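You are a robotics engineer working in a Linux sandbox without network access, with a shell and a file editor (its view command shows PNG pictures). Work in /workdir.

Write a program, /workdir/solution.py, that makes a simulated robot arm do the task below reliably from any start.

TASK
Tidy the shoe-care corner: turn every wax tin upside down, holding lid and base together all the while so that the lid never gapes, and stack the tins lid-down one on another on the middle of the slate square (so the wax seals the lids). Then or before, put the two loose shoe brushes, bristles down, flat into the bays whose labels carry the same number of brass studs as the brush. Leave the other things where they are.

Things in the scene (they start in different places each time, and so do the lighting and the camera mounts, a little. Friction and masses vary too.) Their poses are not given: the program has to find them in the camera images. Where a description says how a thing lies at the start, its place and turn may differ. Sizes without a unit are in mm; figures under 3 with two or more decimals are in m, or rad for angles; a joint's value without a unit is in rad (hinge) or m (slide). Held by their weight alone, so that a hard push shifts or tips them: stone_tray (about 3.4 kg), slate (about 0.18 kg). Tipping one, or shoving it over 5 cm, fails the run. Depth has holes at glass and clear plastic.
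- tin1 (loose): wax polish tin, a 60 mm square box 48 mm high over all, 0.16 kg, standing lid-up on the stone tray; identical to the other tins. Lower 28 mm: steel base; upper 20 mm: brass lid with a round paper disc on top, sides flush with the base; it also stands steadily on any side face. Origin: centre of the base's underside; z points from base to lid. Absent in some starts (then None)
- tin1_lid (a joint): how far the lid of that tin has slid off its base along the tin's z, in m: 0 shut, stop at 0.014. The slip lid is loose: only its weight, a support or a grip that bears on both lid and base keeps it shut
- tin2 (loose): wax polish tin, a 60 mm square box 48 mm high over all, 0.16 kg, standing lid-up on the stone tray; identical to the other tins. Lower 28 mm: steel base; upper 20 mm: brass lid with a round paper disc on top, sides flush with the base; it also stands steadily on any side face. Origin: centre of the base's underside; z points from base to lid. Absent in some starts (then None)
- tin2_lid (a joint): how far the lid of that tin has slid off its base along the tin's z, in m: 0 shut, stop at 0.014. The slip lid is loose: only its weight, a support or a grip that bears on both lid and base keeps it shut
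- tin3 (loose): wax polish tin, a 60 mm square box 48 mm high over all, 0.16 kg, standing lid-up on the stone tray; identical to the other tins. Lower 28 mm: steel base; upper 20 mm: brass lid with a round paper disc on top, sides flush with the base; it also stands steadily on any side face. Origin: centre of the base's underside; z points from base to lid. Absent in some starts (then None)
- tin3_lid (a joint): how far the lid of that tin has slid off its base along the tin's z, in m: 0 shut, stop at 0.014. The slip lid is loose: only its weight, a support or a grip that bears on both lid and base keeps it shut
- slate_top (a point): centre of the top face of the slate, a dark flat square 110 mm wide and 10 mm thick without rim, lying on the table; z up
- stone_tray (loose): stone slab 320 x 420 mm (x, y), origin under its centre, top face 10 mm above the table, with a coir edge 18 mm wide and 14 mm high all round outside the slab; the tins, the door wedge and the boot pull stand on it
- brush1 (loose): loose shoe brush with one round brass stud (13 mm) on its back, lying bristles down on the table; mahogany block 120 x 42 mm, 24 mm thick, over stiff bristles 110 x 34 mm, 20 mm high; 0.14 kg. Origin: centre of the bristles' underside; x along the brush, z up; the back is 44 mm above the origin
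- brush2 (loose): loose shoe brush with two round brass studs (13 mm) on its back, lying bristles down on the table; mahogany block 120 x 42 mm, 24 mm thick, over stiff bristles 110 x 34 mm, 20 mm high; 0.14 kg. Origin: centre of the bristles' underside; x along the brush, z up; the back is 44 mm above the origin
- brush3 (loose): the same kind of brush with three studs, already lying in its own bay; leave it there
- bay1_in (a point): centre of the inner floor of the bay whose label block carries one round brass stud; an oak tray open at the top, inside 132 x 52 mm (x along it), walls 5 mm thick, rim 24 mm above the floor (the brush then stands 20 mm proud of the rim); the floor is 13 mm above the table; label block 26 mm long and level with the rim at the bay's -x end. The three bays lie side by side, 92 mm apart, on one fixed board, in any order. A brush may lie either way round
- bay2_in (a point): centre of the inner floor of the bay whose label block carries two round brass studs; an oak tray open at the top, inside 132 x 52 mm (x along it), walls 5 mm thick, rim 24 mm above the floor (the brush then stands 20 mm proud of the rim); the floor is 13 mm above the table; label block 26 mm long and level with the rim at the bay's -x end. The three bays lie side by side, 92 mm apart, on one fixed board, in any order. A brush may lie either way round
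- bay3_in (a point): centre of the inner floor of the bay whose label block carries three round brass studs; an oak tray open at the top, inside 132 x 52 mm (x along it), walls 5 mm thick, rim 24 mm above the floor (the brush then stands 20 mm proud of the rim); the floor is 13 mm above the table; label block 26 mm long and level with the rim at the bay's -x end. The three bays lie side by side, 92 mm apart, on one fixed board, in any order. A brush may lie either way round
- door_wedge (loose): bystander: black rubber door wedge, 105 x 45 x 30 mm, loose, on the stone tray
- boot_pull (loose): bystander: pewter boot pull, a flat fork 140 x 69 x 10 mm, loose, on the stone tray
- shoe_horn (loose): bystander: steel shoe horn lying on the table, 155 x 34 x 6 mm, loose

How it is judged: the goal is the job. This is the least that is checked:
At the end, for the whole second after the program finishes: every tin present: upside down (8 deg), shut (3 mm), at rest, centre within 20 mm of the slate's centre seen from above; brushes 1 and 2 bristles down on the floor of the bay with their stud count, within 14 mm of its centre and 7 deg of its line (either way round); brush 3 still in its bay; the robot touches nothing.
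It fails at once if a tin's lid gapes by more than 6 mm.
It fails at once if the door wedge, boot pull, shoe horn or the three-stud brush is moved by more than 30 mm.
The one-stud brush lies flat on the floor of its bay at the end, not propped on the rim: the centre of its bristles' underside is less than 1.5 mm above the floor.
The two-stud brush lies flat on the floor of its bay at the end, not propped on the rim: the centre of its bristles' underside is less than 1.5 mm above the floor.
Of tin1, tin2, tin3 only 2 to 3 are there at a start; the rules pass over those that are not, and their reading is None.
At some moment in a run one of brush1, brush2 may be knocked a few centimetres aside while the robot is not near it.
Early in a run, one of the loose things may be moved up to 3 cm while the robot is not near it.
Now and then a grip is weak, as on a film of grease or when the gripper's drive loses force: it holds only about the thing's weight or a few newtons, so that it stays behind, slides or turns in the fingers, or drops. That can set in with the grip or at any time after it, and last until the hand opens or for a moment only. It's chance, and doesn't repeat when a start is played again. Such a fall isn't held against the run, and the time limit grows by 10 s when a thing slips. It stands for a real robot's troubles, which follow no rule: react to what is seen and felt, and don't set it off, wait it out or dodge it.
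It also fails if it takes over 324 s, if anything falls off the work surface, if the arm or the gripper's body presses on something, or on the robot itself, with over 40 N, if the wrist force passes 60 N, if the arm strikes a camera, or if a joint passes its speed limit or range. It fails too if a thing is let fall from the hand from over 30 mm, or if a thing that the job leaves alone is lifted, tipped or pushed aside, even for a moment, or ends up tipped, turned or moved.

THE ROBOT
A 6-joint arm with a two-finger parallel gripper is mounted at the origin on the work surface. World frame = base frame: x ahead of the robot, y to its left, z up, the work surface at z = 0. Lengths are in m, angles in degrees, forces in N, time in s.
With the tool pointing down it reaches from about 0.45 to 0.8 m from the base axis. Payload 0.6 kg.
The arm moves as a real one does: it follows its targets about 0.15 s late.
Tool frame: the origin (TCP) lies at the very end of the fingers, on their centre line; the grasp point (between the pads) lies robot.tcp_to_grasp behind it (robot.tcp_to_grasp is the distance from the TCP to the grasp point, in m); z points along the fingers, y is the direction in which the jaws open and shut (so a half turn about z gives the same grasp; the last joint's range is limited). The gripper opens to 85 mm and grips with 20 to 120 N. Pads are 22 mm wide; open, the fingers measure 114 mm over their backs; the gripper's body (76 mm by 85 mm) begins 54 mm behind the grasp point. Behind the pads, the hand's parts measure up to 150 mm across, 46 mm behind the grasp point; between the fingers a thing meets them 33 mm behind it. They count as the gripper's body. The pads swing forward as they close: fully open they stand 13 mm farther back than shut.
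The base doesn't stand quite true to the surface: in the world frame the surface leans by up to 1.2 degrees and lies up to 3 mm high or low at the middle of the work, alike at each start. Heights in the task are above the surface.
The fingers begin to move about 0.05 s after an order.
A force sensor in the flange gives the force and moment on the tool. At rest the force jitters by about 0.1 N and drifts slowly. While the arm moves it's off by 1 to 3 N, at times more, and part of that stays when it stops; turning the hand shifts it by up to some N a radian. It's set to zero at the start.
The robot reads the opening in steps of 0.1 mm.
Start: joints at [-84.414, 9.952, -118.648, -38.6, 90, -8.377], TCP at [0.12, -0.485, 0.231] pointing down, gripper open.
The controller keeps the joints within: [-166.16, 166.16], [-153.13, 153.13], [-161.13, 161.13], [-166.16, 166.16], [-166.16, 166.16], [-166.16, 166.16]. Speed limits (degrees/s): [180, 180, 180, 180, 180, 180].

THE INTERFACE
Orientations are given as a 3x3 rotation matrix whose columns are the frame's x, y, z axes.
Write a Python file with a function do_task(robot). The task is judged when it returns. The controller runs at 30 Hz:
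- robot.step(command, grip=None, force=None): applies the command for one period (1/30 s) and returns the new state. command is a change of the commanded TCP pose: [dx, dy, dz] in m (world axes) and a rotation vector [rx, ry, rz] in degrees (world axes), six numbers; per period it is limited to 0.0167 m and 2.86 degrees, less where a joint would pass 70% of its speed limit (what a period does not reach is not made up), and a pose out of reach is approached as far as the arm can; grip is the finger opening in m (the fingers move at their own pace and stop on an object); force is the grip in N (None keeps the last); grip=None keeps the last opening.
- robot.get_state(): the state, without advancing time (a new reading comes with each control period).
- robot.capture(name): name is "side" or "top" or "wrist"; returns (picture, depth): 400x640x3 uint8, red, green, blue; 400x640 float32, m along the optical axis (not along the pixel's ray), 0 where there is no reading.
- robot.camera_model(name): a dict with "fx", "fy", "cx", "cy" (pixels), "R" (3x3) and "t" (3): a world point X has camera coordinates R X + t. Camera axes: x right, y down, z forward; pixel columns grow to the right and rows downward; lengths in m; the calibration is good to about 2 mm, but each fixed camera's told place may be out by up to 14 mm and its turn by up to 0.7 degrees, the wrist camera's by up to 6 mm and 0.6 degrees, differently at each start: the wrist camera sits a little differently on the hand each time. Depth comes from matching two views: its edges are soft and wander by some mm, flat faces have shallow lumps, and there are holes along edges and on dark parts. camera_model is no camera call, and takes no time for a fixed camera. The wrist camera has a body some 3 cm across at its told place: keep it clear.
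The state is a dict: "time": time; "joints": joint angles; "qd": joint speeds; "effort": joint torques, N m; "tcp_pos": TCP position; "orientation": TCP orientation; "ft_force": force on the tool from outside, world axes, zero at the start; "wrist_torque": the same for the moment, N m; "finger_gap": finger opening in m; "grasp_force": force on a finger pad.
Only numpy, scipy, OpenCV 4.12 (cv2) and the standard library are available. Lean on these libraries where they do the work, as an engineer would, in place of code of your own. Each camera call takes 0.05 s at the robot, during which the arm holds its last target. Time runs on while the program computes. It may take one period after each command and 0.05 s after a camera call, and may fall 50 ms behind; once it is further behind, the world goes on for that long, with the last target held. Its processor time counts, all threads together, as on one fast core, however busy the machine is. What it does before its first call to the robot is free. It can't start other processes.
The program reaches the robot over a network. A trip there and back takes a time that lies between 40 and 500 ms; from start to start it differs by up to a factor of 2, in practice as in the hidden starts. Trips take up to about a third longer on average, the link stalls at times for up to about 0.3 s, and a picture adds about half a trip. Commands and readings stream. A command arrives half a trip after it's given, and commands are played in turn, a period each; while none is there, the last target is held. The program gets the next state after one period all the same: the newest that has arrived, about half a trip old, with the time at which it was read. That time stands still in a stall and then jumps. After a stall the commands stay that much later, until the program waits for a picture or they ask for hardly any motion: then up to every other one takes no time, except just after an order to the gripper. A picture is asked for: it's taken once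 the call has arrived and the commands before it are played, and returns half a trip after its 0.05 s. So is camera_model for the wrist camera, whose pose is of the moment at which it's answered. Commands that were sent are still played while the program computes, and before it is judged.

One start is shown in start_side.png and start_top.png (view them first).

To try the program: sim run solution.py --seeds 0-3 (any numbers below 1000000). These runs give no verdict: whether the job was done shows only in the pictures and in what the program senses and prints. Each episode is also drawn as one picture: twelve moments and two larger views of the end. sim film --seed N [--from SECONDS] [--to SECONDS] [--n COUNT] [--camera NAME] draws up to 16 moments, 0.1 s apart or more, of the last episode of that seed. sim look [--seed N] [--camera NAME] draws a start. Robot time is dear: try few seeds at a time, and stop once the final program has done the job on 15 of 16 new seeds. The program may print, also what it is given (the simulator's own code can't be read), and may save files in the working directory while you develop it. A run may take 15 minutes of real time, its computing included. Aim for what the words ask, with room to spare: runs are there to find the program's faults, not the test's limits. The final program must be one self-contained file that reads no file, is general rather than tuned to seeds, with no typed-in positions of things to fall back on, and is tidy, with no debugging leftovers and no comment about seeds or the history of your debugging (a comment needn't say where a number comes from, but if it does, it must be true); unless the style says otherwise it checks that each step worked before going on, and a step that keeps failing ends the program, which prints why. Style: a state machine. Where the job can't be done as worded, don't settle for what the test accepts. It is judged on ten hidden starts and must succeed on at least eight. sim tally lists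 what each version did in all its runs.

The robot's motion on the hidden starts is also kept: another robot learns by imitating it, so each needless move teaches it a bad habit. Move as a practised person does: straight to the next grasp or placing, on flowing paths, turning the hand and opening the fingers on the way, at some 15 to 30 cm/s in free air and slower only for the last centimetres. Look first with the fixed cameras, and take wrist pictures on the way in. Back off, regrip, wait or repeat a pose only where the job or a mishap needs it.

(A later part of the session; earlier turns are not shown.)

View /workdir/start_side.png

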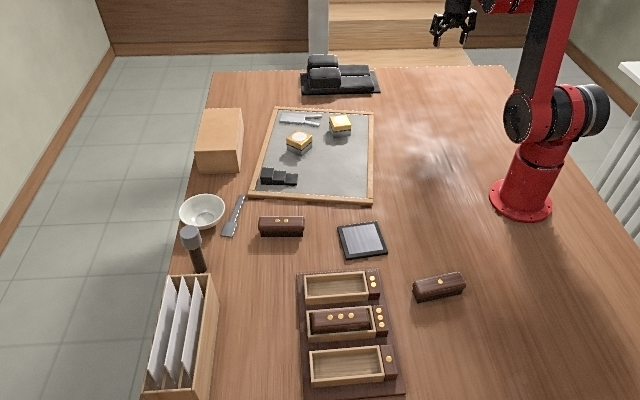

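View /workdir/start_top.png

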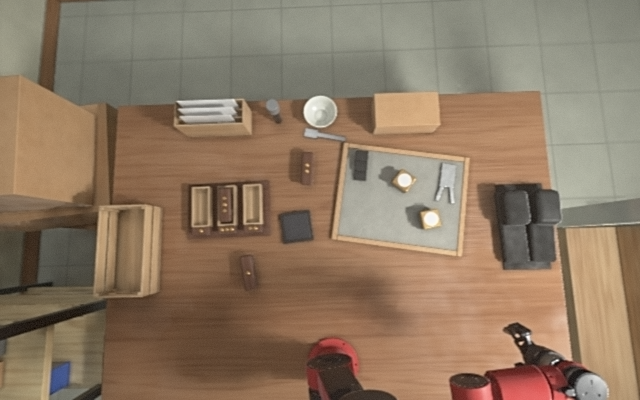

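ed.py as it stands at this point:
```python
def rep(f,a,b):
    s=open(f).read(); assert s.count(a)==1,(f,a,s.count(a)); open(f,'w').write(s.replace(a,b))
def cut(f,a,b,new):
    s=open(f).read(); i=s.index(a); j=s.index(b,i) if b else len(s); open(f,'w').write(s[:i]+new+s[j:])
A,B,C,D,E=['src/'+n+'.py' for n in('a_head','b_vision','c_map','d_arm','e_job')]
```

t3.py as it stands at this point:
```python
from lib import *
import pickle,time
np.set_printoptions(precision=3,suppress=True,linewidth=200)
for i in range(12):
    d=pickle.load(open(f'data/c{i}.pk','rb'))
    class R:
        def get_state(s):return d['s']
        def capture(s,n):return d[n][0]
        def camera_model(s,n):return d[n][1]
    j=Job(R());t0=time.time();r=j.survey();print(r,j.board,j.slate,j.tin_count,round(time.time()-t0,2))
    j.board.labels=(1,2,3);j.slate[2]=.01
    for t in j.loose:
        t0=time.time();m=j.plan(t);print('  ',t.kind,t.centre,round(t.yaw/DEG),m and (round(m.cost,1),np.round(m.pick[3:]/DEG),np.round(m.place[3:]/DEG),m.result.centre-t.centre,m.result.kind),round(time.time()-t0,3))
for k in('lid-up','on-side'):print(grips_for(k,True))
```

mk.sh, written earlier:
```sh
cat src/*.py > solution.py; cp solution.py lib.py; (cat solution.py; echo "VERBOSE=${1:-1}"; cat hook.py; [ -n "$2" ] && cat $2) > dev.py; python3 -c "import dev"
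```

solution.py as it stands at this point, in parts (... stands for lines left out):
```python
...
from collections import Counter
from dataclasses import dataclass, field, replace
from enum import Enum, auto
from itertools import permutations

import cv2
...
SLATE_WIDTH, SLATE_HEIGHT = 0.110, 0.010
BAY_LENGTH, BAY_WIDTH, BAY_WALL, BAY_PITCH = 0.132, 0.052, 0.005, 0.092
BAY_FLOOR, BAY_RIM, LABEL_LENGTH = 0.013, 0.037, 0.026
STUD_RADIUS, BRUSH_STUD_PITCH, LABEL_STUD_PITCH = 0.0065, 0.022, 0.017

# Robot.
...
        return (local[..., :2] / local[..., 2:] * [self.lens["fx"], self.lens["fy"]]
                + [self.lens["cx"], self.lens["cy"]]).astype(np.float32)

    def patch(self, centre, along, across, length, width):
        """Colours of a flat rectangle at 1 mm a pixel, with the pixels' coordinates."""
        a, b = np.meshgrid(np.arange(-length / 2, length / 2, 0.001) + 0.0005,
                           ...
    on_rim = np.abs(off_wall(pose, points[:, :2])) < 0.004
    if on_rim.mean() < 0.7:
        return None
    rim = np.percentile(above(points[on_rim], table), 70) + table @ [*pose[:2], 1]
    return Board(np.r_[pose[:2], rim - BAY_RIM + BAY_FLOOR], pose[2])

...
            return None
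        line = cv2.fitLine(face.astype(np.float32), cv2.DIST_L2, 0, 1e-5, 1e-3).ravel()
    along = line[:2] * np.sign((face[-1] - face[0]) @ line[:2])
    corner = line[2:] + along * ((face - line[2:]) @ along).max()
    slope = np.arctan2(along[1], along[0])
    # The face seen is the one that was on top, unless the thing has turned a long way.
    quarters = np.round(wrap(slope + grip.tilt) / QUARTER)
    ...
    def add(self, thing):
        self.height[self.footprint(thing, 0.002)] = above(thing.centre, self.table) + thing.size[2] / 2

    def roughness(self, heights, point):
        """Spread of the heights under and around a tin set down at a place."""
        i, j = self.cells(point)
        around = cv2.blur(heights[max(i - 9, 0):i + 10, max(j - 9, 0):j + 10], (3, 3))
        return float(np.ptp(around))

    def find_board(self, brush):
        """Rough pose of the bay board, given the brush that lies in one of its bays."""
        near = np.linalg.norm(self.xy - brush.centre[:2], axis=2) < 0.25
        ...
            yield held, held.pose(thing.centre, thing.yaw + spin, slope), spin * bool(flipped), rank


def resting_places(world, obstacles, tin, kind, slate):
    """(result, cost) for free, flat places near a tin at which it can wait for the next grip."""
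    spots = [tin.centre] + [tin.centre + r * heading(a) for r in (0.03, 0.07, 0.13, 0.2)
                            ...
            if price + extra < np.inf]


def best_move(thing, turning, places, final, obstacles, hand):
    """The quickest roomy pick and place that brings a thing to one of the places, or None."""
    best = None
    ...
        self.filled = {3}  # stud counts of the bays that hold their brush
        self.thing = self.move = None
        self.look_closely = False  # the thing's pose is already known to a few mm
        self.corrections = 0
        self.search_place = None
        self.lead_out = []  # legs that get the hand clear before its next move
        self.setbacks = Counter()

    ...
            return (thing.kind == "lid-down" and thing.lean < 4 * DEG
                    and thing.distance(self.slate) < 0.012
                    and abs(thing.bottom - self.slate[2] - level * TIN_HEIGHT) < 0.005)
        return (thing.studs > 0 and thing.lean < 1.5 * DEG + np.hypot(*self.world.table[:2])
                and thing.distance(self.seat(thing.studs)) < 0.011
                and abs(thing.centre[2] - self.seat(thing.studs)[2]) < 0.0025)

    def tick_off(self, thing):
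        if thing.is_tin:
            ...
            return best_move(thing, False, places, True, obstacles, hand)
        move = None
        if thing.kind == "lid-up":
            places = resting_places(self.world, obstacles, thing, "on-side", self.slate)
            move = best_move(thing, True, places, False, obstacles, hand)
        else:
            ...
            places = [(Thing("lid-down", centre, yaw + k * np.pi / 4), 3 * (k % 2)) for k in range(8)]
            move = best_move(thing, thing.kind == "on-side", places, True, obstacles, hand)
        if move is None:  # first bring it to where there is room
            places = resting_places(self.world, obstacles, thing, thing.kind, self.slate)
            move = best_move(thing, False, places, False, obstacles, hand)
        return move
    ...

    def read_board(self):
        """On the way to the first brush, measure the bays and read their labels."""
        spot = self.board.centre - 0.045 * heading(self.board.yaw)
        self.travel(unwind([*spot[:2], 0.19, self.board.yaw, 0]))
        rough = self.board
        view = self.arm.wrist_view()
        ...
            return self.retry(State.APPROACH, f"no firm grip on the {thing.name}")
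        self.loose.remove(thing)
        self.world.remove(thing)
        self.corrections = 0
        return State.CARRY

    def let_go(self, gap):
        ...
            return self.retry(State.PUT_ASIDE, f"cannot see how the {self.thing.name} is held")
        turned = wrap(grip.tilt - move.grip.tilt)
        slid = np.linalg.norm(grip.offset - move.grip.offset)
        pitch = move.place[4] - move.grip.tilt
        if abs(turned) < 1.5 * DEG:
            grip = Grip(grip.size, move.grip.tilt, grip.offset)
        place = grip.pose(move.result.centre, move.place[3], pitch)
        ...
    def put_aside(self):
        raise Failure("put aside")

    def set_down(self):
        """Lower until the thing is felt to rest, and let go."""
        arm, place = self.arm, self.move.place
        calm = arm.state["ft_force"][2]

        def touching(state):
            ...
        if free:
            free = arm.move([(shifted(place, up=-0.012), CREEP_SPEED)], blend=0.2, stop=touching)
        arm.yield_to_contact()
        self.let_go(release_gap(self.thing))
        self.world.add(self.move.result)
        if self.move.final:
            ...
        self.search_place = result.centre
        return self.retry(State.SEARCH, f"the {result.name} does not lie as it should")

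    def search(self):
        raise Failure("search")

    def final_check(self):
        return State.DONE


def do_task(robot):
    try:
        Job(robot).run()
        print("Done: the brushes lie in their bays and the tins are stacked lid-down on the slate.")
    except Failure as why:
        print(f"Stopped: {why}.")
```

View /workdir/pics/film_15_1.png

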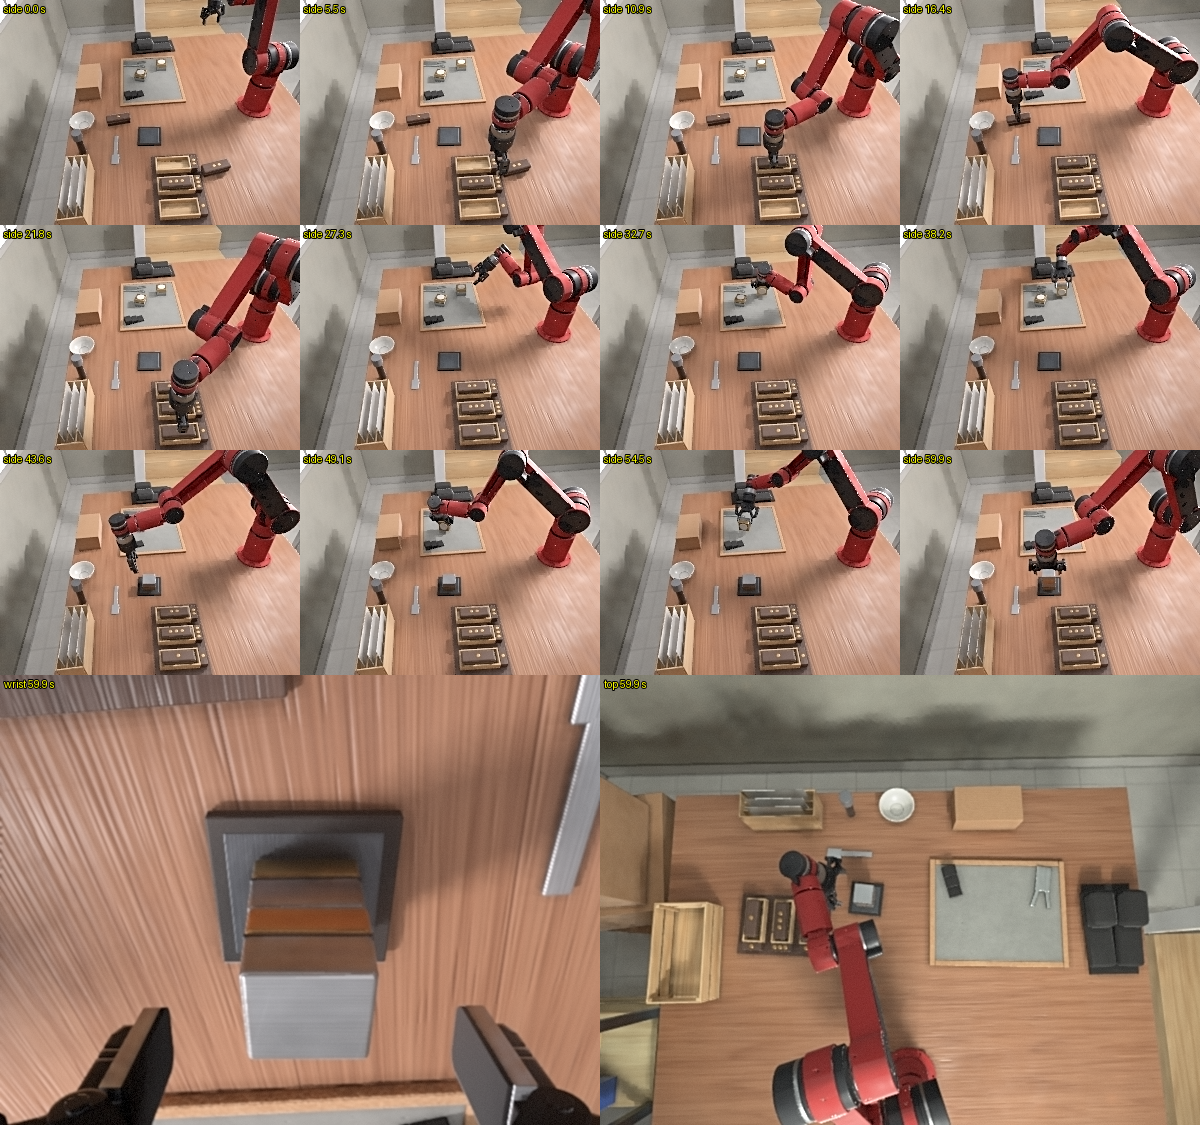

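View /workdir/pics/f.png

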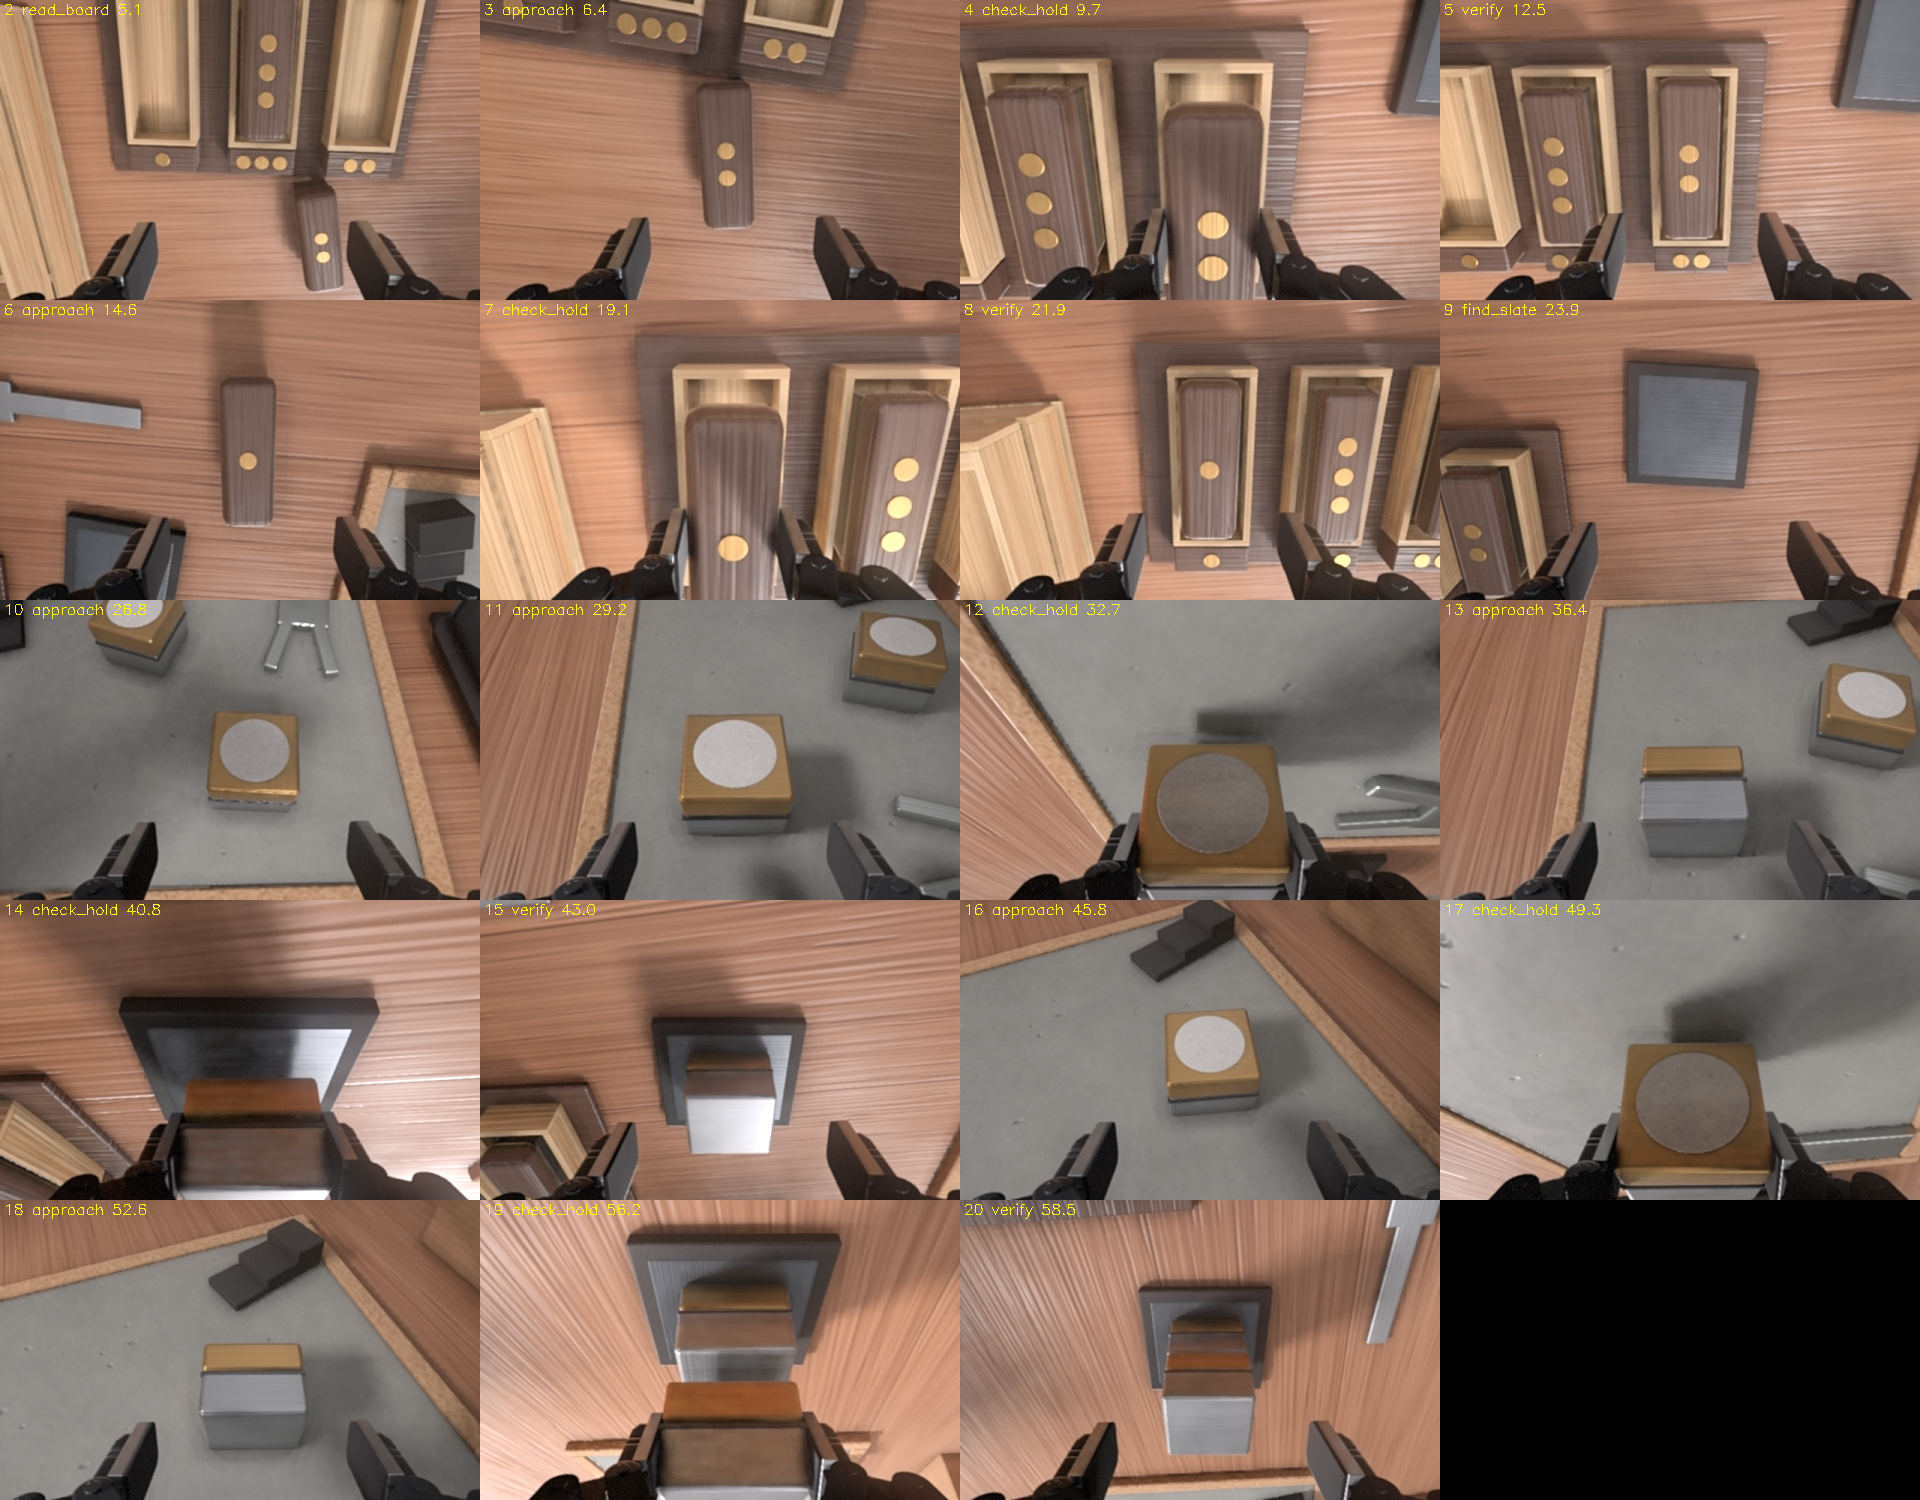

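```bash
cd /workdir; cat > p3.py <<'E'
from ed import *
rep(B,'''    corner = line[2:] + along * ((face - line[2:]) @ along).max()
''','''    corner = line[2:] + along * (((face - line[2:]) @ along).max() + ROUNDED_EDGE)
''')
rep(A,'STUD_RADIUS, BRUSH','ROUNDED_EDGE = 0.003  # a face looks this much shorter in depth than it is\nSTUD_RADIUS, BRUSH')
rep(B,'np.percentile(above(points[on_rim], table), 70)','np.median(above(points[on_rim], table))')
cut(C,'    def roughness','    def find_board','''    def roughness(self, heights, point, radius):
        """Spread of the heights around a place."""
        (i, j), n = self.cells(point), round(radius / self.CELL)
        around = heights[max(i - n, 0):i + n + 1, max(j - n, 0):j + n + 1]
        return float(np.ptp(cv2.blur(around, (3, 3))))

''')
cut(E,'def resting_places','def best_move','''def resting_places(obstacles, thing, kind, slate):
    """(result, cost) for free, flat places near where a thing lies, at which it can wait
    for the next grip."""
    world, heights = obstacles.world, obstacles.height
    spots = []
    if thing.lean < 4 * DEG and above(thing.centre, world.table) - thing.size[2] / 2 < 0.018:
        spots.append((0.0, np.r_[thing.centre[:2], thing.bottom]))
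    for distance, angle in product((0.03, 0.07, 0.13, 0.2), np.arange(8) * np.pi / 4):
        spot = thing.centre + distance * heading(angle)
        spot[2] = world.surface(heights, spot)
        rough = world.roughness(heights, spot, thing.size[0] / 2 + 0.015)
        if above(spot, world.table) < 0.018 and rough < 0.008 and 0.42 < np.hypot(*spot[:2]) < 0.75:
            spots.append((0.3 + 8 * distance + 500 * max(rough - 0.004, 0), spot))
    spots = [(cost, spot) for cost, spot in spots if np.linalg.norm(spot[:2] - slate[:2]) > 0.13]
    places = [(Thing(kind, spot + UP * SIZES[kind][2] / 2, thing.yaw + k * 15 * DEG), cost)
              for cost, spot in sorted(spots, key=lambda s: s[0])[:6] for k in range(24)]
    if not places:
        return []
    onward = [rank + crowding(obstacles, [grip.pose(r.centre, r.yaw, 0) for r, _ in places], FULL_GAP)
              for rank, grip in enumerate(grips_for(kind, kind != "lid-down"))]
    return [(result, cost + extra) for (result, cost), extra in zip(places, np.min(onward, axis=0))
            if extra < np.inf]


''')
rep(A,'import permutations','import permutations, product')
rep(E,'resting_places(self.world, obstacles, thing, "on-side"','resting_places(obstacles, thing, "on-side"')
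rep(E,'resting_places(self.world, obstacles, thing, thing.kind','resting_places(obstacles, thing, thing.kind')
rep(E,'''        return (thing.studs > 0 and thing.lean < 1.5 * DEG + np.hypot(*self.world.table[:2])
                and thing.distance(self.seat(thing.studs)) < 0.011
                and abs(thing.centre[2] - self.seat(thing.studs)[2]) < 0.0025)
''','''        slope = np.linalg.norm(thing.normal[:2] + self.world.table[:2])
        return (thing.studs > 0 and slope < 1.4 * DEG
                and thing.distance(self.seat(thing.studs)) < 0.011
                and abs(thing.centre[2] - self.seat(thing.studs)[2]) < 0.003)
''')
rep(E,'spot = self.board.centre - 0.045 *','spot = self.board.centre - 0.015 *')
rep(E,'[*spot[:2], 0.19,','[*spot[:2], 0.2,')
cut(E,'        if abs(turned) < 1.5 * DEG:','    def set_down','''        if abs(turned) < 2.5 * DEG and slid < 0.003:
            return State.SET_DOWN
        place = grip.pose(move.result.centre, move.place[3], move.place[4] - move.grip.tilt)
        self.move = replace(move, grip=grip, place=place)
        if abs(turned) < 2.5 * DEG and slid < 0.006:
            return State.SET_DOWN
        why = f"the {self.thing.name} has shifted in the fingers"
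        if (self.corrections >= 2 or abs(turned) > 25 * DEG
                or crowding(self.obstacles(), [place], release_gap(self.thing))[0] == np.inf):
            return self.retry(State.PUT_ASIDE, why)
        self.corrections += 1
        self.arm.move([(self.hover(), NEAR_SPEED)], blend=0.3)
        return self.retry(State.CHECK_HOLD, why)

    def put_aside(self):
        """Set a badly held thing down on its nearest face, to take it up afresh."""
        thing, grip, obstacles = self.thing, self.move.grip, self.obstacles()
        quarters = round((self.arm.pose[4] - grip.tilt) / QUARTER) if thing.is_tin else 0
        tilt = np.clip(grip.tilt + quarters * QUARTER, -45 * DEG, 55 * DEG)
        kind = thing.kind if quarters % 2 == 0 else "lid-up" if thing.kind == "on-side" else "on-side"
        places = resting_places(obstacles, thing, kind, self.slate)
        poses = [grip.pose(result.centre, result.yaw, tilt - grip.tilt) for result, _ in places]
        poses = [shifted(pose, up=0.015) for pose in poses]
        costs = [np.inf]
        if places:
            costs = (crowding(obstacles, poses, FULL_GAP) + travel_time(self.arm.pose, poses)
                     + [cost for _, cost in places])
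        if min(costs) == np.inf:
            raise Failure(f"nowhere to put the badly held {thing.name}")
        place = poses[np.argmin(costs)]
        if not self.travel(shifted(place, up=0.012), grip, stop=self.dropped, brake=6):
            return self.lose(f"the {thing.name} slipped out of the hand")
        self.arm.hold(0.3)
        self.lower([(shifted(place, up=-0.045), 1.3 * CREEP_SPEED)])
        self.let_go(FULL_GAP)
        self.search_place = self.arm.state["tcp_pos"]
        return State.SEARCH

    def lower(self, legs):
        """Go down until a support is felt; False if there is none."""
        calm = self.arm.state["ft_force"][2]

        def touching(state):
            return state["ft_force"][2] - calm > CONTACT_FORCE or self.dropped(state)

        felt = not self.arm.move(legs, blend=0.2, stop=touching) or self.arm.hold(0.3, touching)
        if felt:
            self.arm.yield_to_contact()
        return felt

''')
rep(E,'''        pitch = move.place[4] - move.grip.tilt
''','')
cut(E,'        arm, place = self.arm, self.move.place\n        calm','        self.let_go(release_gap','''        place = self.move.place
        if not self.lower([(shifted(place, up=0.009), LOWER_SPEED), (shifted(place, up=0.004), 0.025),
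                           (shifted(place, up=-0.003), CREEP_SPEED)]):
            self.lower([(shifted(place, up=-0.010), CREEP_SPEED)])
''')
cut(E,'    def search(self)','def do_task','''    def search(self):
        """After a mishap: look down on the place and take stock of what lies there."""
        self.travel(self.overhead(self.search_place, 0.21), gap=FULL_GAP)
        view, things = self.look()
        self.loose = [old for old in self.loose if not view.shows(old.centre)
                      and all(t.is_tin != old.is_tin or t.distance(old.centre) > 0.04 for t in things)]
        if view.shows(self.slate) and self.slate_known:
            self.slate, self.slate_yaw = find_slate(view, self.world.table) or (self.slate, self.slate_yaw)
            if self.world.surface(self.world.height, self.slate) < self.slate[2] + 0.02:
                self.stacked = 0
        for thing in sorted(things, key=lambda t: t.centre[2]):
            if self.in_place(thing):
                self.tick_off(thing)
            elif thing.studs != 3:
                self.loose.append(thing)
                self.filled.discard(thing.studs)
                if thing.is_tin and thing.distance(self.slate) < 0.03:
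                    self.stacked = self.level_on_slate(thing)
                    self.stack_top = Thing("lid-down", self.slate, self.slate_yaw)
        for tins in (True, False):
            if self.missing(tins) > 0:
                self.search_place = self.stray(tins)
                return self.retry(State.SEARCH, f"a {'tin' if tins else 'brush'} is missing")
        return State.CHOOSE

    def fixed_sightings(self):
        """What the two fixed cameras see, with heights counted from the table."""
        for name in ("top", "side"):
            view = self.arm.fixed_view(name)
            table = table_plane(view)
            for thing in find_things(view, table, view.normals()):
                thing.centre[2] = above(thing.centre, table)
                yield thing

    def stray(self, tins):
        """Where to look next for a tin, or a brush, that is not accounted for."""
        known = [thing.centre for thing in self.loose] + [self.seat(n) for n in self.filled]
        known += [self.slate] * bool(self.stacked)
        for thing in self.fixed_sightings():
            if (thing.is_tin == tins and thing.bottom < 0.05 and np.hypot(*thing.centre[:2]) < 0.85
                    and all(thing.distance(place) > 0.04 for place in known)):
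                return thing.centre
        return self.search_place + 0.1 * heading(2.4 * sum(self.setbacks.values()))

    def final_check(self):
        """See from afar that the brushes are still in their bays."""
        unseen = {1, 2}
        for thing in self.fixed_sightings():
            if not thing.is_tin and abs(thing.bottom - BAY_FLOOR) < 0.008:
                unseen -= {n for n in unseen if thing.distance(self.seat(n)) < 0.035}
            if not unseen:
                return State.DONE
        if self.rechecked:
            return State.DONE
        self.rechecked = True
        self.filled -= unseen
        self.search_place = self.board.centre
        return self.retry(State.SEARCH, "the fixed cameras do not show both brushes in their bays")


''')
rep(E,'        self.corrections = 0\n        self.search_place','        self.corrections = 0\n        self.rechecked = False\n        self.search_place')
rep(B,'    def patch(','''    def shows(self, point):
        """Whether a place lies well inside the picture, above the fingers."""
        u, v = self.pixels(point) / self.picture.shape[1::-1]
        return 0.15 < u < 0.85 and 0.2 < v < 0.68

    def patch(''')
E
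python3 p3.py; sh mk.sh; python3 t3.py | grep lid-up | cut -c1-150; time sim run dev.py --seeds 2-5
```

```text
   lid-up [ 0.65  -0.248  0.032] 176 (np.float64(3.6), array([86., 55.]), array([ 86., -35.]), array([0.   , 0.   , 0.006]), 'on-side') 0.028
   lid-up [ 0.511 -0.111  0.033] 43 (np.float64(3.4), array([-137.,   55.]), array([-137.,  -35.]), array([0.   , 0.   , 0.006]), 'on-side') 0.035
   lid-up [ 0.614 -0.251  0.032] 59 (np.float64(3.4), array([59., 55.]), array([ 59., -35.]), array([0.   , 0.   , 0.006]), 'on-side') 0.026
   lid-up [ 0.496 -0.148  0.033] 0 (np.float64(3.3), array([-90.,  55.]), array([-90., -35.]), array([0.   , 0.   , 0.006]), 'on-side') 0.031
   lid-up [ 0.467 -0.351  0.033] 36 (np.float64(3.4), array([36., 55.]), array([ 51., -35.]), array([0.   , 0.   , 0.006]), 'on-side') 0.027
   lid-up [ 0.546 -0.272  0.031] 169 (np.float64(3.5), array([79., 55.]), array([ 79., -35.]), array([0.   , 0.   , 0.006]), 'on-side') 0.026
   lid-up [ 0.436 -0.136  0.033] 172 (np.float64(3.8), array([82., 55.]), array([ 52., -35.]), array([0.   , 0.   , 0.006]), 'on-side') 0.03
   lid-up [ 0.362 -0.332  0.033] 64 (np.float64(2.5), array([-116.,   55.]), array([-116.,  -35.]), array([0.   , 0.   , 0.006]), 'on-side') 0.033
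   lid-up [ 0.554 -0.292  0.033] 155 (np.float64(3.2), array([-115.,   55.]), array([-115.,  -35.]), array([0.   , 0.   , 0.006]), 'on-side') 0.025
   lid-up [ 0.419 -0.38   0.035] 84 (np.float64(3.6), array([84., 55.]), array([ 84., -35.]), array([0.   , 0.   , 0.006]), 'on-side') 0.028
   lid-up [ 0.652 -0.223  0.033] 149 (np.float64(3.6), array([-121.,   55.]), array([-121.,  -35.]), array([0.   , 0.   , 0.006]), 'on-side') 0.033
   lid-up [ 0.495 -0.103  0.032] 47 (np.float64(3.4), array([-133.,   55.]), array([-133.,  -35.]), array([0.   , 0.   , 0.006]), 'on-side') 0.032
   lid-up [ 0.625 -0.216  0.031] 144 (np.float64(4.5), array([54., 55.]), array([ 54., -35.]), array([0.   , 0.   , 0.006]), 'on-side') 0.03
   lid-up [ 0.482 -0.08   0.034] 158 (np.float64(3.4), array([-112.,   55.]), array([-112.,  -35.]), array([0.   , 0.   , 0.006]), 'on-side') 0.032
   lid-up [ 0.538 -0.228  0.033] 86 (np.float64(3.2), array([-94.,  55.]), array([-94., -35.]), array([0.   , 0.   , 0.006]), 'on-side') 0.022
   lid-up [ 0.431 -0.113  0.034] 29 (np.float64(3.3), array([-151.,   55.]), array([-136.,  -35.]), array([0.   , 0.   , 0.006]), 'on-side') 0.027
   lid-up [ 0.389 -0.294  0.033] 111 (np.float64(2.9), array([21., 55.]), array([ 36., -35.]), array([0.   , 0.   , 0.006]), 'on-side') 0.034
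   lid-up [ 0.63  -0.297  0.032] 123 (np.float64(3.5), array([33., 55.]), array([ 48., -35.]), array([0.   , 0.   , 0.006]), 'on-side') 0.027
   lid-up [ 0.512 -0.172  0.033] 148 (np.float64(3.3), array([58., 55.]), array([ 58., -35.]), array([0.   , 0.   , 0.006]), 'on-side') 0.029
   lid-up [ 0.444 -0.38   0.033] 83 (np.float64(3.6), array([83., 55.]), array([ 83., -35.]), array([0.   , 0.   , 0.006]), 'on-side') 0.033
   lid-up [ 0.615 -0.211  0.033] 11 (np.float64(4.6), array([-79.,  45.]), array([-94., -45.]), array([0.   , 0.   , 0.006]), 'on-side') 0.026
   lid-up [ 0.464 -0.111  0.035] 169 (np.float64(3.3), array([-101.,   55.]), array([-101.,  -35.]), array([0.   , 0.   , 0.006]), 'on-side') 0.027
   lid-up [ 0.622 -0.253  0.032] 23 (np.float64(4.5), array([23., 45.]), array([ 38., -45.]), array([0.   , 0.   , 0.006]), 'on-side') 0.019
   lid-up [ 0.48  -0.366  0.034] 128 (np.float64(3.9), array([38., 55.]), array([ 38., -35.]), array([0.   , 0.   , 0.006]), 'on-side') 0.026
   lid-up [ 0.463 -0.165  0.034] 155 (np.float64(3.1), array([-115.,   55.]), array([-115.,  -35.]), array([0.   , 0.   , 0.006]), 'on-side') 0.029
   lid-up [ 0.612 -0.306  0.034] -174 (np.float64(4.4), array([-84.,  45.]), array([-99., -45.]), array([0.   , 0.   , 0.006]), 'on-side') 0.026
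   lid-up [ 0.487 -0.187  0.034] 178 (np.float64(3.1), array([-92.,  55.]), array([-92., -35.]), array([0.   , 0.   , 0.006]), 'on-side') 0.028
   lid-up [ 0.626 -0.237  0.032] 126 (np.float64(4.8), array([-144.,   45.]), array([-99., -45.]), array([0.   , 0.   , 0.006]), 'on-side') 0.017
   lid-up [ 0.503 -0.347  0.033] 135 (np.float64(4.1), array([-45.,   0.]), array([-0.,  0.]), array([0., 0., 0.]), 'lid-up') 0.036
   lid-up [ 0.498 -0.117  0.032] 77 (np.float64(3.3), array([-103.,   55.]), array([-103.,  -35.]), array([0.   , 0.   , 0.006]), 'on-side') 0.024
seed 2: ran (57.75 s, 0.48 s of it while the program computed)
  peaks (forces smoothed over 0.04 s; joint_speed as a share of its limit): {'wrist_N': 10.36, 'joint_speed': 0.57}
  printed:
    Done: the brushes lie in their bays and the tins are stacked lid-down on the slate.
    data/r15213071.pk
      0.0 survey 
      0.4 read_board Board(centre=array([0.5243, 0.3314, 0.0151]), yaw=np.float64(0.06243145766017946), labels=(2, 3, 1)) table [ 0.0114 -0.0078 -0.0006]
      4.8 approach brush [336.4 291.3  21. ] yaw 9.0 lean 0.9 s1 | [336.4 291.3  25. ] 9 0 -> [518.6 423.3  41.1] 4 0 cost 1.3
      6.3 grasp gap 41.1 f 38 err [0.9 0.7 1.2]
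      7.7 carry gap 41.1..41.1 fmin 38 zmax 0.120
      9.6 check_hold d [0. 0.] turn 0.0
      9.9 set_down dz [-0.2 -0.1 -0.3] F 4.4
     11.7 verify brush [517.9 421.7  35.1] yaw 3.4 lean 0.6 s1 off [-0.7 -1.6 -2. ]
     12.8 approach brush [672.6 112.1  24.4] yaw 2.1 lean 0.7 s2 | [672.6 112.1  28.4] 2 0 -> [530.1 239.6  41.1] 4 0 cost 1.1
     14.8 grasp gap 41.1 f 38 err [0.8 0.3 1.4]
     16.3 carry gap 41.1..41.1 fmin 38 zmax 0.090
     17.9 check_hold d [0. 0.] turn 0.0
     18.1 set_down dz [0.7 0.3 0.1] F 8.9
     19.9 verify brush [530.1 238.8  35.8] yaw 3.4 lean 0.9 s2 off [ 0.  -0.8 -1.3]
     21.1 choose 
     21.1 find_slate [0.5119 0.1078 0.011 ] table [ 0.0062 -0.0044 -0.0011]
     22.3 approach lid-up [ 481.6 -106.8   33.4] yaw 56.8 lean 0.6 s0 | [ 484.4 -102.5   28.2] 57 55 -> [ 478.8 -111.1   34.3] 57 -35 cost 1.6
     24.6 grasp gap 59.3 f 62 err [ 0.4 -0.6  0.5]
     26.0 carry gap 59.3..59.3 fmin 62 zmax 0.076
     27.9 check_hold d [0. 0.] turn 0.0
     28.2 set_down dz [ 0.8 -0.4  4.2] F 12.4
     29.2 approach on-side [ 481.5 -107.    39. ] yaw 57.0 lean 0.7 s0 | [489.7 -94.3  45.6] 57 55 -> [518.3 106.1  19.8] -15 -35 cost 2.2
     31.5 grasp gap 59.3 f 62 err [ 0.3 -0.5  0.6]
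     32.7 carry gap 59.3..59.3 fmin 62 zmax 0.076
     35.2 check_hold d [0. 0.] turn 0.0
     35.7 set_down dz [0.1 0.1 1.8] F 12.3
     36.9 verify lid-down [517.3 106.   34.7] yaw 164.4 lean 0.8 s0 off [ 5.3 -1.8 -0.3]
     38.1 approach lid-up [ 642.5 -222.9   37.8] yaw 59.6 lean 0.4 s0 | [ 639.9 -227.3   32.7] -120 55 -> [ 645.1 -218.4   38.7] -120 -35 cost 1.6
     40.9 grasp gap 59.3 f 61 err [0.5 0.2 0.8]
     42.2 carry gap 59.3..59.3 fmin 61 zmax 0.083
     44.1 check_hold d [-4.5  1.9] turn -0.5
     44.4 set_down dz [ 1.  -0.3 -3.6] F 8.6
     46.9 approach on-side [ 646.  -223.1   43.6] yaw -121.3 lean 0.4 s0 | [ 638.1 -236.1   50.2] -121 55 -> [511.5 101.4  67.8] -106 -35 cost 1.6
     49.2 grasp gap 59.2 f 61 err [0.5 0.1 0.7]
     50.4 carry gap 59.2..59.2 fmin 61 zmax 0.100
     52.4 check_hold d [-4.3  1.9] turn -0.2
     52.7 set_down dz [ 0.7  0.2 -2.5] F 10.8
     54.9 verify lid-down [512.1 102.3  81.4] yaw 73.6 lean 0.7 s0 off [-1.2 -5.5 -1.6]
     56.1 choose 
     56.1 final_check 
seed 3: ran (72.88 s, 0.76 s of it while the program computed)
  peaks (forces smoothed over 0.04 s; joint_speed as a share of its limit): {'wrist_N': 9.92, 'joint_speed': 0.57}
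  printed:
    0.3 s: the top camera does not show all of the things
    Done: the brushes lie in their bays and the tins are stacked lid-down on the slate.
    data/r15221855.pk
      0.0 survey 
      0.3 survey 
      0.3 read_board Board(centre=array([0.5219, 0.3959, 0.0138]), yaw=np.float64(6.2180237252843), labels=(3, 1, 2)) table [ 0.0088  0.0023 -0.0044]
      5.1 approach brush [344.9 328.7  20. ] yaw 177.8 lean 0.3 s2 | [344.9 328.7  24. ] -2 0 -> [527.9 487.7  39.8] -4 0 cost 1.3
      6.5 grasp gap 41.2 f 38 err [0.6 0.6 1. ]
      8.0 carry gap 41.2..41.2 fmin 38 zmax 0.087
      9.7 check_hold d [0. 0.] turn 0.0
     10.0 set_down dz [ 0.6  0.6 -0.1] F 7.6
     11.8 verify brush [527.9 487.7  34.2] yaw 175.9 lean 0.2 s2 off [ 0.  -0.  -1.6]
     12.8 approach brush [674.8  86.   23. ] yaw 175.8 lean 0.3 s1 | [674.8  86.   27. ] -4 0 -> [521.9 395.9  39.8] -4 0 cost 1.7
     15.1 grasp gap 41.2 f 37 err [0.8 0.1 1.4]
     16.5 carry gap 41.2..41.2 fmin 37 zmax 0.122
     18.8 check_hold d [0. 0.] turn 0.0
     19.0 set_down dz [ 0.6  0.4 -0. ] F 5.9
     20.8 verify brush [520.7 395.9  34.3] yaw 176.3 lean 0.2 s1 off [-1.2  0.  -1.5]
     21.9 choose 
     21.9 find_slate [0.5338 0.152  0.0096] table [ 0.0062 -0.0002 -0.0034]
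     23.4 approach lid-up [ 493.1 -141.3   34. ] yaw 87.2 lean 0.4 s0 | [ 493.4 -136.2   28.8] 87 55 -> [ 492.9 -146.5   34.8] 87 -35 cost 1.7
     26.1 grasp gap 59.3 f 58 err [ 0.6 -0.4  0.6]
     27.5 carry gap 59.3..59.3 fmin 57 zmax 0.079
     29.4 check_hold d [-3.   0.3] turn -0.1
     29.6 set_down dz [ 0.5 -0.3  0.2] F 9.4
     30.9 approach on-side [ 493.4 -142.7   40.1] yaw 87.7 lean 0.9 s0 | [ 494.  -127.5   46.7] 88 55 -> [540.4 150.9  18.4] -10 -35 cost 2.6
     33.2 grasp gap 59.3 f 59 err [ 0.4 -0.4  0.5]
     34.4 carry gap 59.3..59.3 fmin 59 zmax 0.079
     37.1 check_hold d [-3.4  0.7] turn 0.4
     37.4 set_down dz [0.1 0.1 0.8] F 11.0
     38.6 verify lid-down [537.5 152.   34.2] yaw 169.7 lean 0.5 s0 off [ 3.7 -0.   0.6]
     39.9 approach lid-up [ 608.5 -240.6   34.2] yaw 68.3 lean 0.5 s0 | [ 610.4 -235.8   29.1] 68 55 -> [ 606.6 -245.3   35.1] 68 -35 cost 1.6
     42.5 grasp gap 59.3 f 61 err [ 0.5 -0.6  0.9]
     43.8 carry gap 59.3..59.3 fmin 61 zmax 0.079
     45.7 check_hold d [-3.8  0.1] turn -0.1
     45.9 set_down dz [ 0.5 -0.3  0.7] F 6.3
     47.2 approach on-side [ 608.6 -241.2   40.4] yaw 68.6 lean 0.3 s0 | [ 614.1 -227.1   47.1] 69 55 -> [535.  158.6  66.4] 80 -35 cost 1.7
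     49.5 grasp gap 59.3 f 61 err [ 0.4 -0.5  0.8]
     50.6 carry gap 59.3..59.3 fmin 61 zmax 0.085
     52.7 check_hold d [0. 0.] turn 0.0
     53.0 set_down dz [1.1 0.  3.9] F 8.2
     54.0 verify lid-down [534.6 156.4  82.2] yaw 79.5 lean 0.2 s0 off [0.8 4.3 0.6]
     55.1 approach lid-up [ 463.7 -339.1   32.4] yaw 124.5 lean 0.8 s0 | [ 467.9 -336.2   27.3] 34 55 -> [ 459.4 -342.    33.3] 34 -35 cost 1.6
     58.0 grasp gap 59.3 f 63 err [ 0.1 -0.6  0.8]
     59.4 carry gap 59.3..59.3 fmin 62 zmax 0.075
     61.3 check_hold d [-3.5 -0.1] turn -0.4
     61.5 set_down dz [ 0.5 -0.6  1.6] F 8.5
     62.7 approach on-side [ 463.3 -338.9   38.1] yaw 34.6 lean 0.2 s0 | [ 475.8 -330.3   44.8] 35 55 -> [540.4 151.1 114.4] -11 -35 cost 2.3
     65.0 grasp gap 59.3 f 62 err [ 0.1 -0.5  0.8]
     66.2 carry gap 59.3..59.3 fmin 62 zmax 0.144
     68.8 check_hold d [0. 0.] turn 0.0
     69.1 set_down dz [0.6 0.1 3.4] F 9.0
     70.1 verify lid-down [538.7 151.7 130.2] yaw 168.5 lean 0.6 s0 off [ 4.8 -0.7  0.6]
     71.3 choose 
     71.3 final_check 
seed 4: ran (78.84 s, 0.81 s of it while the program computed)
  peaks (forces smoothed over 0.04 s; joint_speed as a share of its limit): {'wrist_N': 9.56, 'joint_speed': 0.57}
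  printed:
    8.8 s: the brush slipped out of the hand
    Done: the brushes lie in their bays and the tins are stacked lid-down on the slate.
    data/r15230456.pk
      0.0 survey 
      0.3 read_board Board(centre=array([0.5364, 0.3425, 0.0142]), yaw=np.float64(0.03292576927192515), labels=(1, 3, 2)) table [ 0.0069 -0.001  -0.0014]
      4.8 approach brush [662.8 115.   24.5] yaw 22.9 lean 0.2 s1 | [662.8 115.   28.5] 23 0 -> [539.5 250.5  40.2] 2 0 cost 1.2
      6.5 grasp gap 41.1 f 36 err [0.5 0.2 0.8]
      7.9 carry gap 0.0..41.8 fmin 0 zmax 0.081
      8.8 search brush [659.4 114.5  23.2] yaw 23.0 lean 0.0 s1
     10.3 approach brush [662.8 114.6  24.9] yaw 23.2 lean 0.3 s1 | [662.8 114.6  28.9] 23 0 -> [539.5 250.5  40.2] 2 0 cost 1.2
     11.2 grasp gap 41.1 f 35 err [0.5 0.2 0.9]
     12.6 carry gap 41.1..41.1 fmin 39 zmax 0.089
     14.2 check_hold d [2.3 2. ] turn 0.4
     14.4 set_down dz [ 0.8  0.4 -0.4] F 8.0
     16.2 verify brush [540.7 250.6  35.6] yaw 2.0 lean 0.2 s1 off [ 1.3  0.1 -0.7]
     17.2 approach brush [285.6 314.9  20.5] yaw 5.5 lean 0.4 s2 | [285.6 314.9  24.5] 6 0 -> [533.4 434.4  40.2] 2 0 cost 1.5
     18.9 grasp gap 41.1 f 39 err [0.9 0.8 1. ]
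     20.3 carry gap 41.1..41.1 fmin 39 zmax 0.119
     22.4 check_hold d [0. 0.] turn 0.0
     22.6 set_down dz [0.5 0.4 0.5] F 5.4
     24.2 verify brush [533.1 434.   35.3] yaw 2.0 lean 0.4 s2 off [-0.3 -0.4 -0.9]
     25.3 choose 
     25.3 find_slate [0.497  0.066  0.0106] table [ 0.0066 -0.0013 -0.002 ]
     27.4 approach lid-up [ 446.2 -140.3   33.7] yaw 71.3 lean 0.8 s0 | [ 447.9 -135.4   28.6] 71 55 -> [ 444.6 -145.2   34.6] 71 -35 cost 1.6
     29.9 grasp gap 59.3 f 60 err [ 0.5 -0.8  0.6]
     31.2 carry gap 59.3..59.3 fmin 60 zmax 0.077
     33.1 check_hold d [-5.1  0.7] turn -0.2
     33.3 set_down dz [ 0.7 -0.5 -0.7] F 8.6
     34.8 approach on-side [ 445.9 -141.8   39.4] yaw 71.6 lean 0.6 s0 | [ 450.7 -127.4   46.1] 72 55 -> [503.4  64.3  19.4] -15 -35 cost 2.4
     37.1 grasp gap 59.3 f 61 err [ 0.4 -0.5  0.6]
     38.2 carry gap 59.3..59.3 fmin 61 zmax 0.078
     40.9 check_hold d [-3.3  0.8] turn 0.5
     41.1 set_down dz [ 0.1  0.  -0. ] F 10.9
     42.4 verify lid-down [501.3  64.4  34.8] yaw 166.1 lean 0.6 s0 off [ 4.3 -1.6  0.3]
     43.6 approach lid-up [ 558.8 -268.3   35.8] yaw 171.9 lean 0.6 s0 | [ 558.1 -273.4   30.7] -98 55 -> [ 559.5 -263.2   36.7] -98 -35 cost 1.6
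     45.9 grasp gap 59.3 f 62 err [0.4 0.3 0.7]
     47.3 carry gap 59.3..59.3 fmin 62 zmax 0.079
     49.2 check_hold d [-4.2  1. ] turn -0.1
     49.4 set_down dz [ 0.6 -0.4 -2.5] F 8.8
     51.5 approach on-side [ 560.8 -267.9   41.6] yaw -98.0 lean 0.2 s0 | [ 558.7 -282.9   48.2] -98 55 -> [495.7  59.5  67.4] -104 -35 cost 1.5
     53.8 grasp gap 59.3 f 63 err [0.2 0.1 0.9]
     54.9 carry gap 59.3..59.3 fmin 62 zmax 0.098
     56.9 check_hold d [-3.8  1.3] turn 0.3
     57.1 set_down dz [ 0.9  0.1 -2.5] F 10.7
     59.3 verify lid-down [496.6  60.2  81.7] yaw 76.4 lean 0.7 s0 off [-0.7 -5.8 -0.9]
     60.4 approach lid-up [ 374.6 -334.1   34.6] yaw 62.4 lean 0.4 s0 | [ 372.2 -338.7   29.5] -118 55 -> [ 377.  -329.6   35.5] -118 -35 cost 1.6
     62.2 grasp gap 59.3 f 62 err [ 0.4 -0.   0.6]
     63.6 carry gap 59.3..59.7 fmin 26 zmax 0.077
     65.5 check_hold d [-2.9  1.4] turn -0.1
     65.7 set_down dz [ 0.6 -0.5 -2. ] F 4.8
     67.4 approach on-side [ 376.9 -332.3   40.4] yaw -117.2 lean 2.9 s0 | [ 370.  -345.8   47.1] -117 55 -> [495.4  57.7 115.4] -104 -35 cost 1.9
     69.6 grasp gap 59.3 f 62 err [0.3 0.  0.7]
     70.8 carry gap 59.3..59.3 fmin 61 zmax 0.145
     73.2 check_hold d [-5.5  1.8] turn 0.3
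     73.5 set_down dz [ 0.9  0.1 -4.2] F 11.7
     76.0 verify lid-down [496.7  59.3 129.8] yaw 76.4 lean 0.7 s0 off [-0.2 -4.9 -0.8]
     77.3 choose 
     77.3 final_check 
seed 5: ran (55.89 s, 0.59 s of it while the program computed)
  peaks (forces smoothed over 0.04 s; joint_speed as a share of its limit): {'wrist_N': 14.15, 'joint_speed': 0.56}
  printed:
    Done: the brushes lie in their bays and the tins are stacked lid-down on the slate.
    data/r15207248.pk
      0.0 survey 
      0.3 read_board Board(centre=array([0.5475, 0.3313, 0.0153]), yaw=np.float64(6.204632500265724), labels=(1, 2, 3)) table [ 0.0095 -0.0037 -0.0012]
      4.8 approach brush [353.9 275.8  21.4] yaw 176.8 lean 0.4 s1 | [353.9 275.8  25.4] -3 0 -> [540.3 239.6  41.3] -5 0 cost 1.1
      6.2 grasp gap 41.2 f 36 err [0.6 0.7 0.8]
      7.7 carry gap 40.8..41.7 fmin 11 zmax 0.146
      9.6 check_hold d [1.  4.8] turn -1.5
      9.8 set_down dz [ 0.9  0.3 -1. ] F 7.9
     11.7 verify brush [541.7 238.8  36. ] yaw 175.1 lean 0.6 s1 off [ 1.4 -0.8 -1.3]
     12.8 approach brush [675.7 112.8  25.1] yaw 1.3 lean 0.6 s2 | [675.7 112.8  29.1] 1 0 -> [547.5 331.3  41.3] -5 0 cost 1.4
     14.2 grasp gap 41.1 f 38 err [0.7 0.3 1.2]
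     15.6 carry gap 41.1..41.1 fmin 38 zmax 0.123
     17.6 check_hold d [2.9 1.5] turn 0.1
     17.8 set_down dz [ 0.7  0.4 -0.7] F 8.5
     19.7 verify brush [548.9 330.6  35.9] yaw 175.2 lean 0.4 s2 off [ 1.4 -0.7 -1.4]
     20.8 choose 
     20.8 find_slate [0.4734 0.1008 0.0106] table [ 0.0087 -0.0025 -0.0024]
     22.4 approach lid-up [483.6 -82.8  34. ] yaw 65.4 lean 0.6 s0 | [485.7 -78.1  28.8] 65 55 -> [481.4 -87.5  34.8] 65 -35 cost 1.6
     24.9 grasp gap 59.3 f 62 err [ 0.5 -0.7  0.6]
     26.3 carry gap 59.3..59.3 fmin 62 zmax 0.076
     28.2 check_hold d [0. 0.] turn 0.0
     28.4 set_down dz [ 0.7 -0.4  4.4] F 10.2
     29.4 approach on-side [483.1 -85.1  39.7] yaw 65.5 lean 0.5 s0 | [489.4 -71.2  46.3] 66 55 -> [479.8  99.   19.4] -16 -35 cost 2.3
     31.7 grasp gap 59.3 f 61 err [ 0.4 -0.5  0.5]
     32.9 carry gap 59.3..59.3 fmin 61 zmax 0.077
     35.5 check_hold d [-3.2  0.5] turn -0.0
     35.7 set_down dz [ 0.1  0.1 -0.4] F 15.5
     37.2 verify lid-down [477.7  99.4  34.8] yaw 163.9 lean 0.5 s0 off [ 4.3 -1.4  0.1]
     38.4 approach lid-up [ 631.1 -218.2   34.9] yaw 51.3 lean 0.2 s0 | [ 634.3 -214.2   29.8] 51 55 -> [ 627.9 -222.2   35.8] 51 -35 cost 1.6
     40.7 grasp gap 59.3 f 62 err [ 0.1 -0.6  0.7]
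     42.1 carry gap 59.3..59.3 fmin 62 zmax 0.078
     44.0 check_hold d [-3.8  0.3] turn -0.7
     44.3 set_down dz [ 0.9 -0.4  1.6] F 8.7
     45.6 approach on-side [ 631.3 -219.6   40.6] yaw 51.7 lean 0.3 s0 | [ 640.7 -207.6   47.3] 52 55 -> [475.5 107.2  67.4] 74 -35 cost 1.7
     47.9 grasp gap 59.3 f 62 err [ 0.1 -0.5  0.6]
     49.1 carry gap 59.3..59.3 fmin 62 zmax 0.087
     51.0 check_hold d [-3.8  0.3] turn -0.3
     51.3 set_down dz [ 0.9 -0.  -1.1] F 8.5
     52.9 verify lid-down [475.6 105.2  82.4] yaw 73.6 lean 0.4 s0 off [ 1.9  4.4 -0.2]
     54.1 choose 
     54.1 final_check 
seed 2 drawn, picture: /workdir/pics/film_19_2.png
seed 3 drawn, picture: /workdir/pics/film_19_3.png
seed 4 drawn, picture: /workdir/pics/film_19_4.png
seed 5 drawn, picture: /workdir/pics/film_19_5.png
4 run

real	1m17.926s
user	0m0.023s
sys	0m0.008s
```

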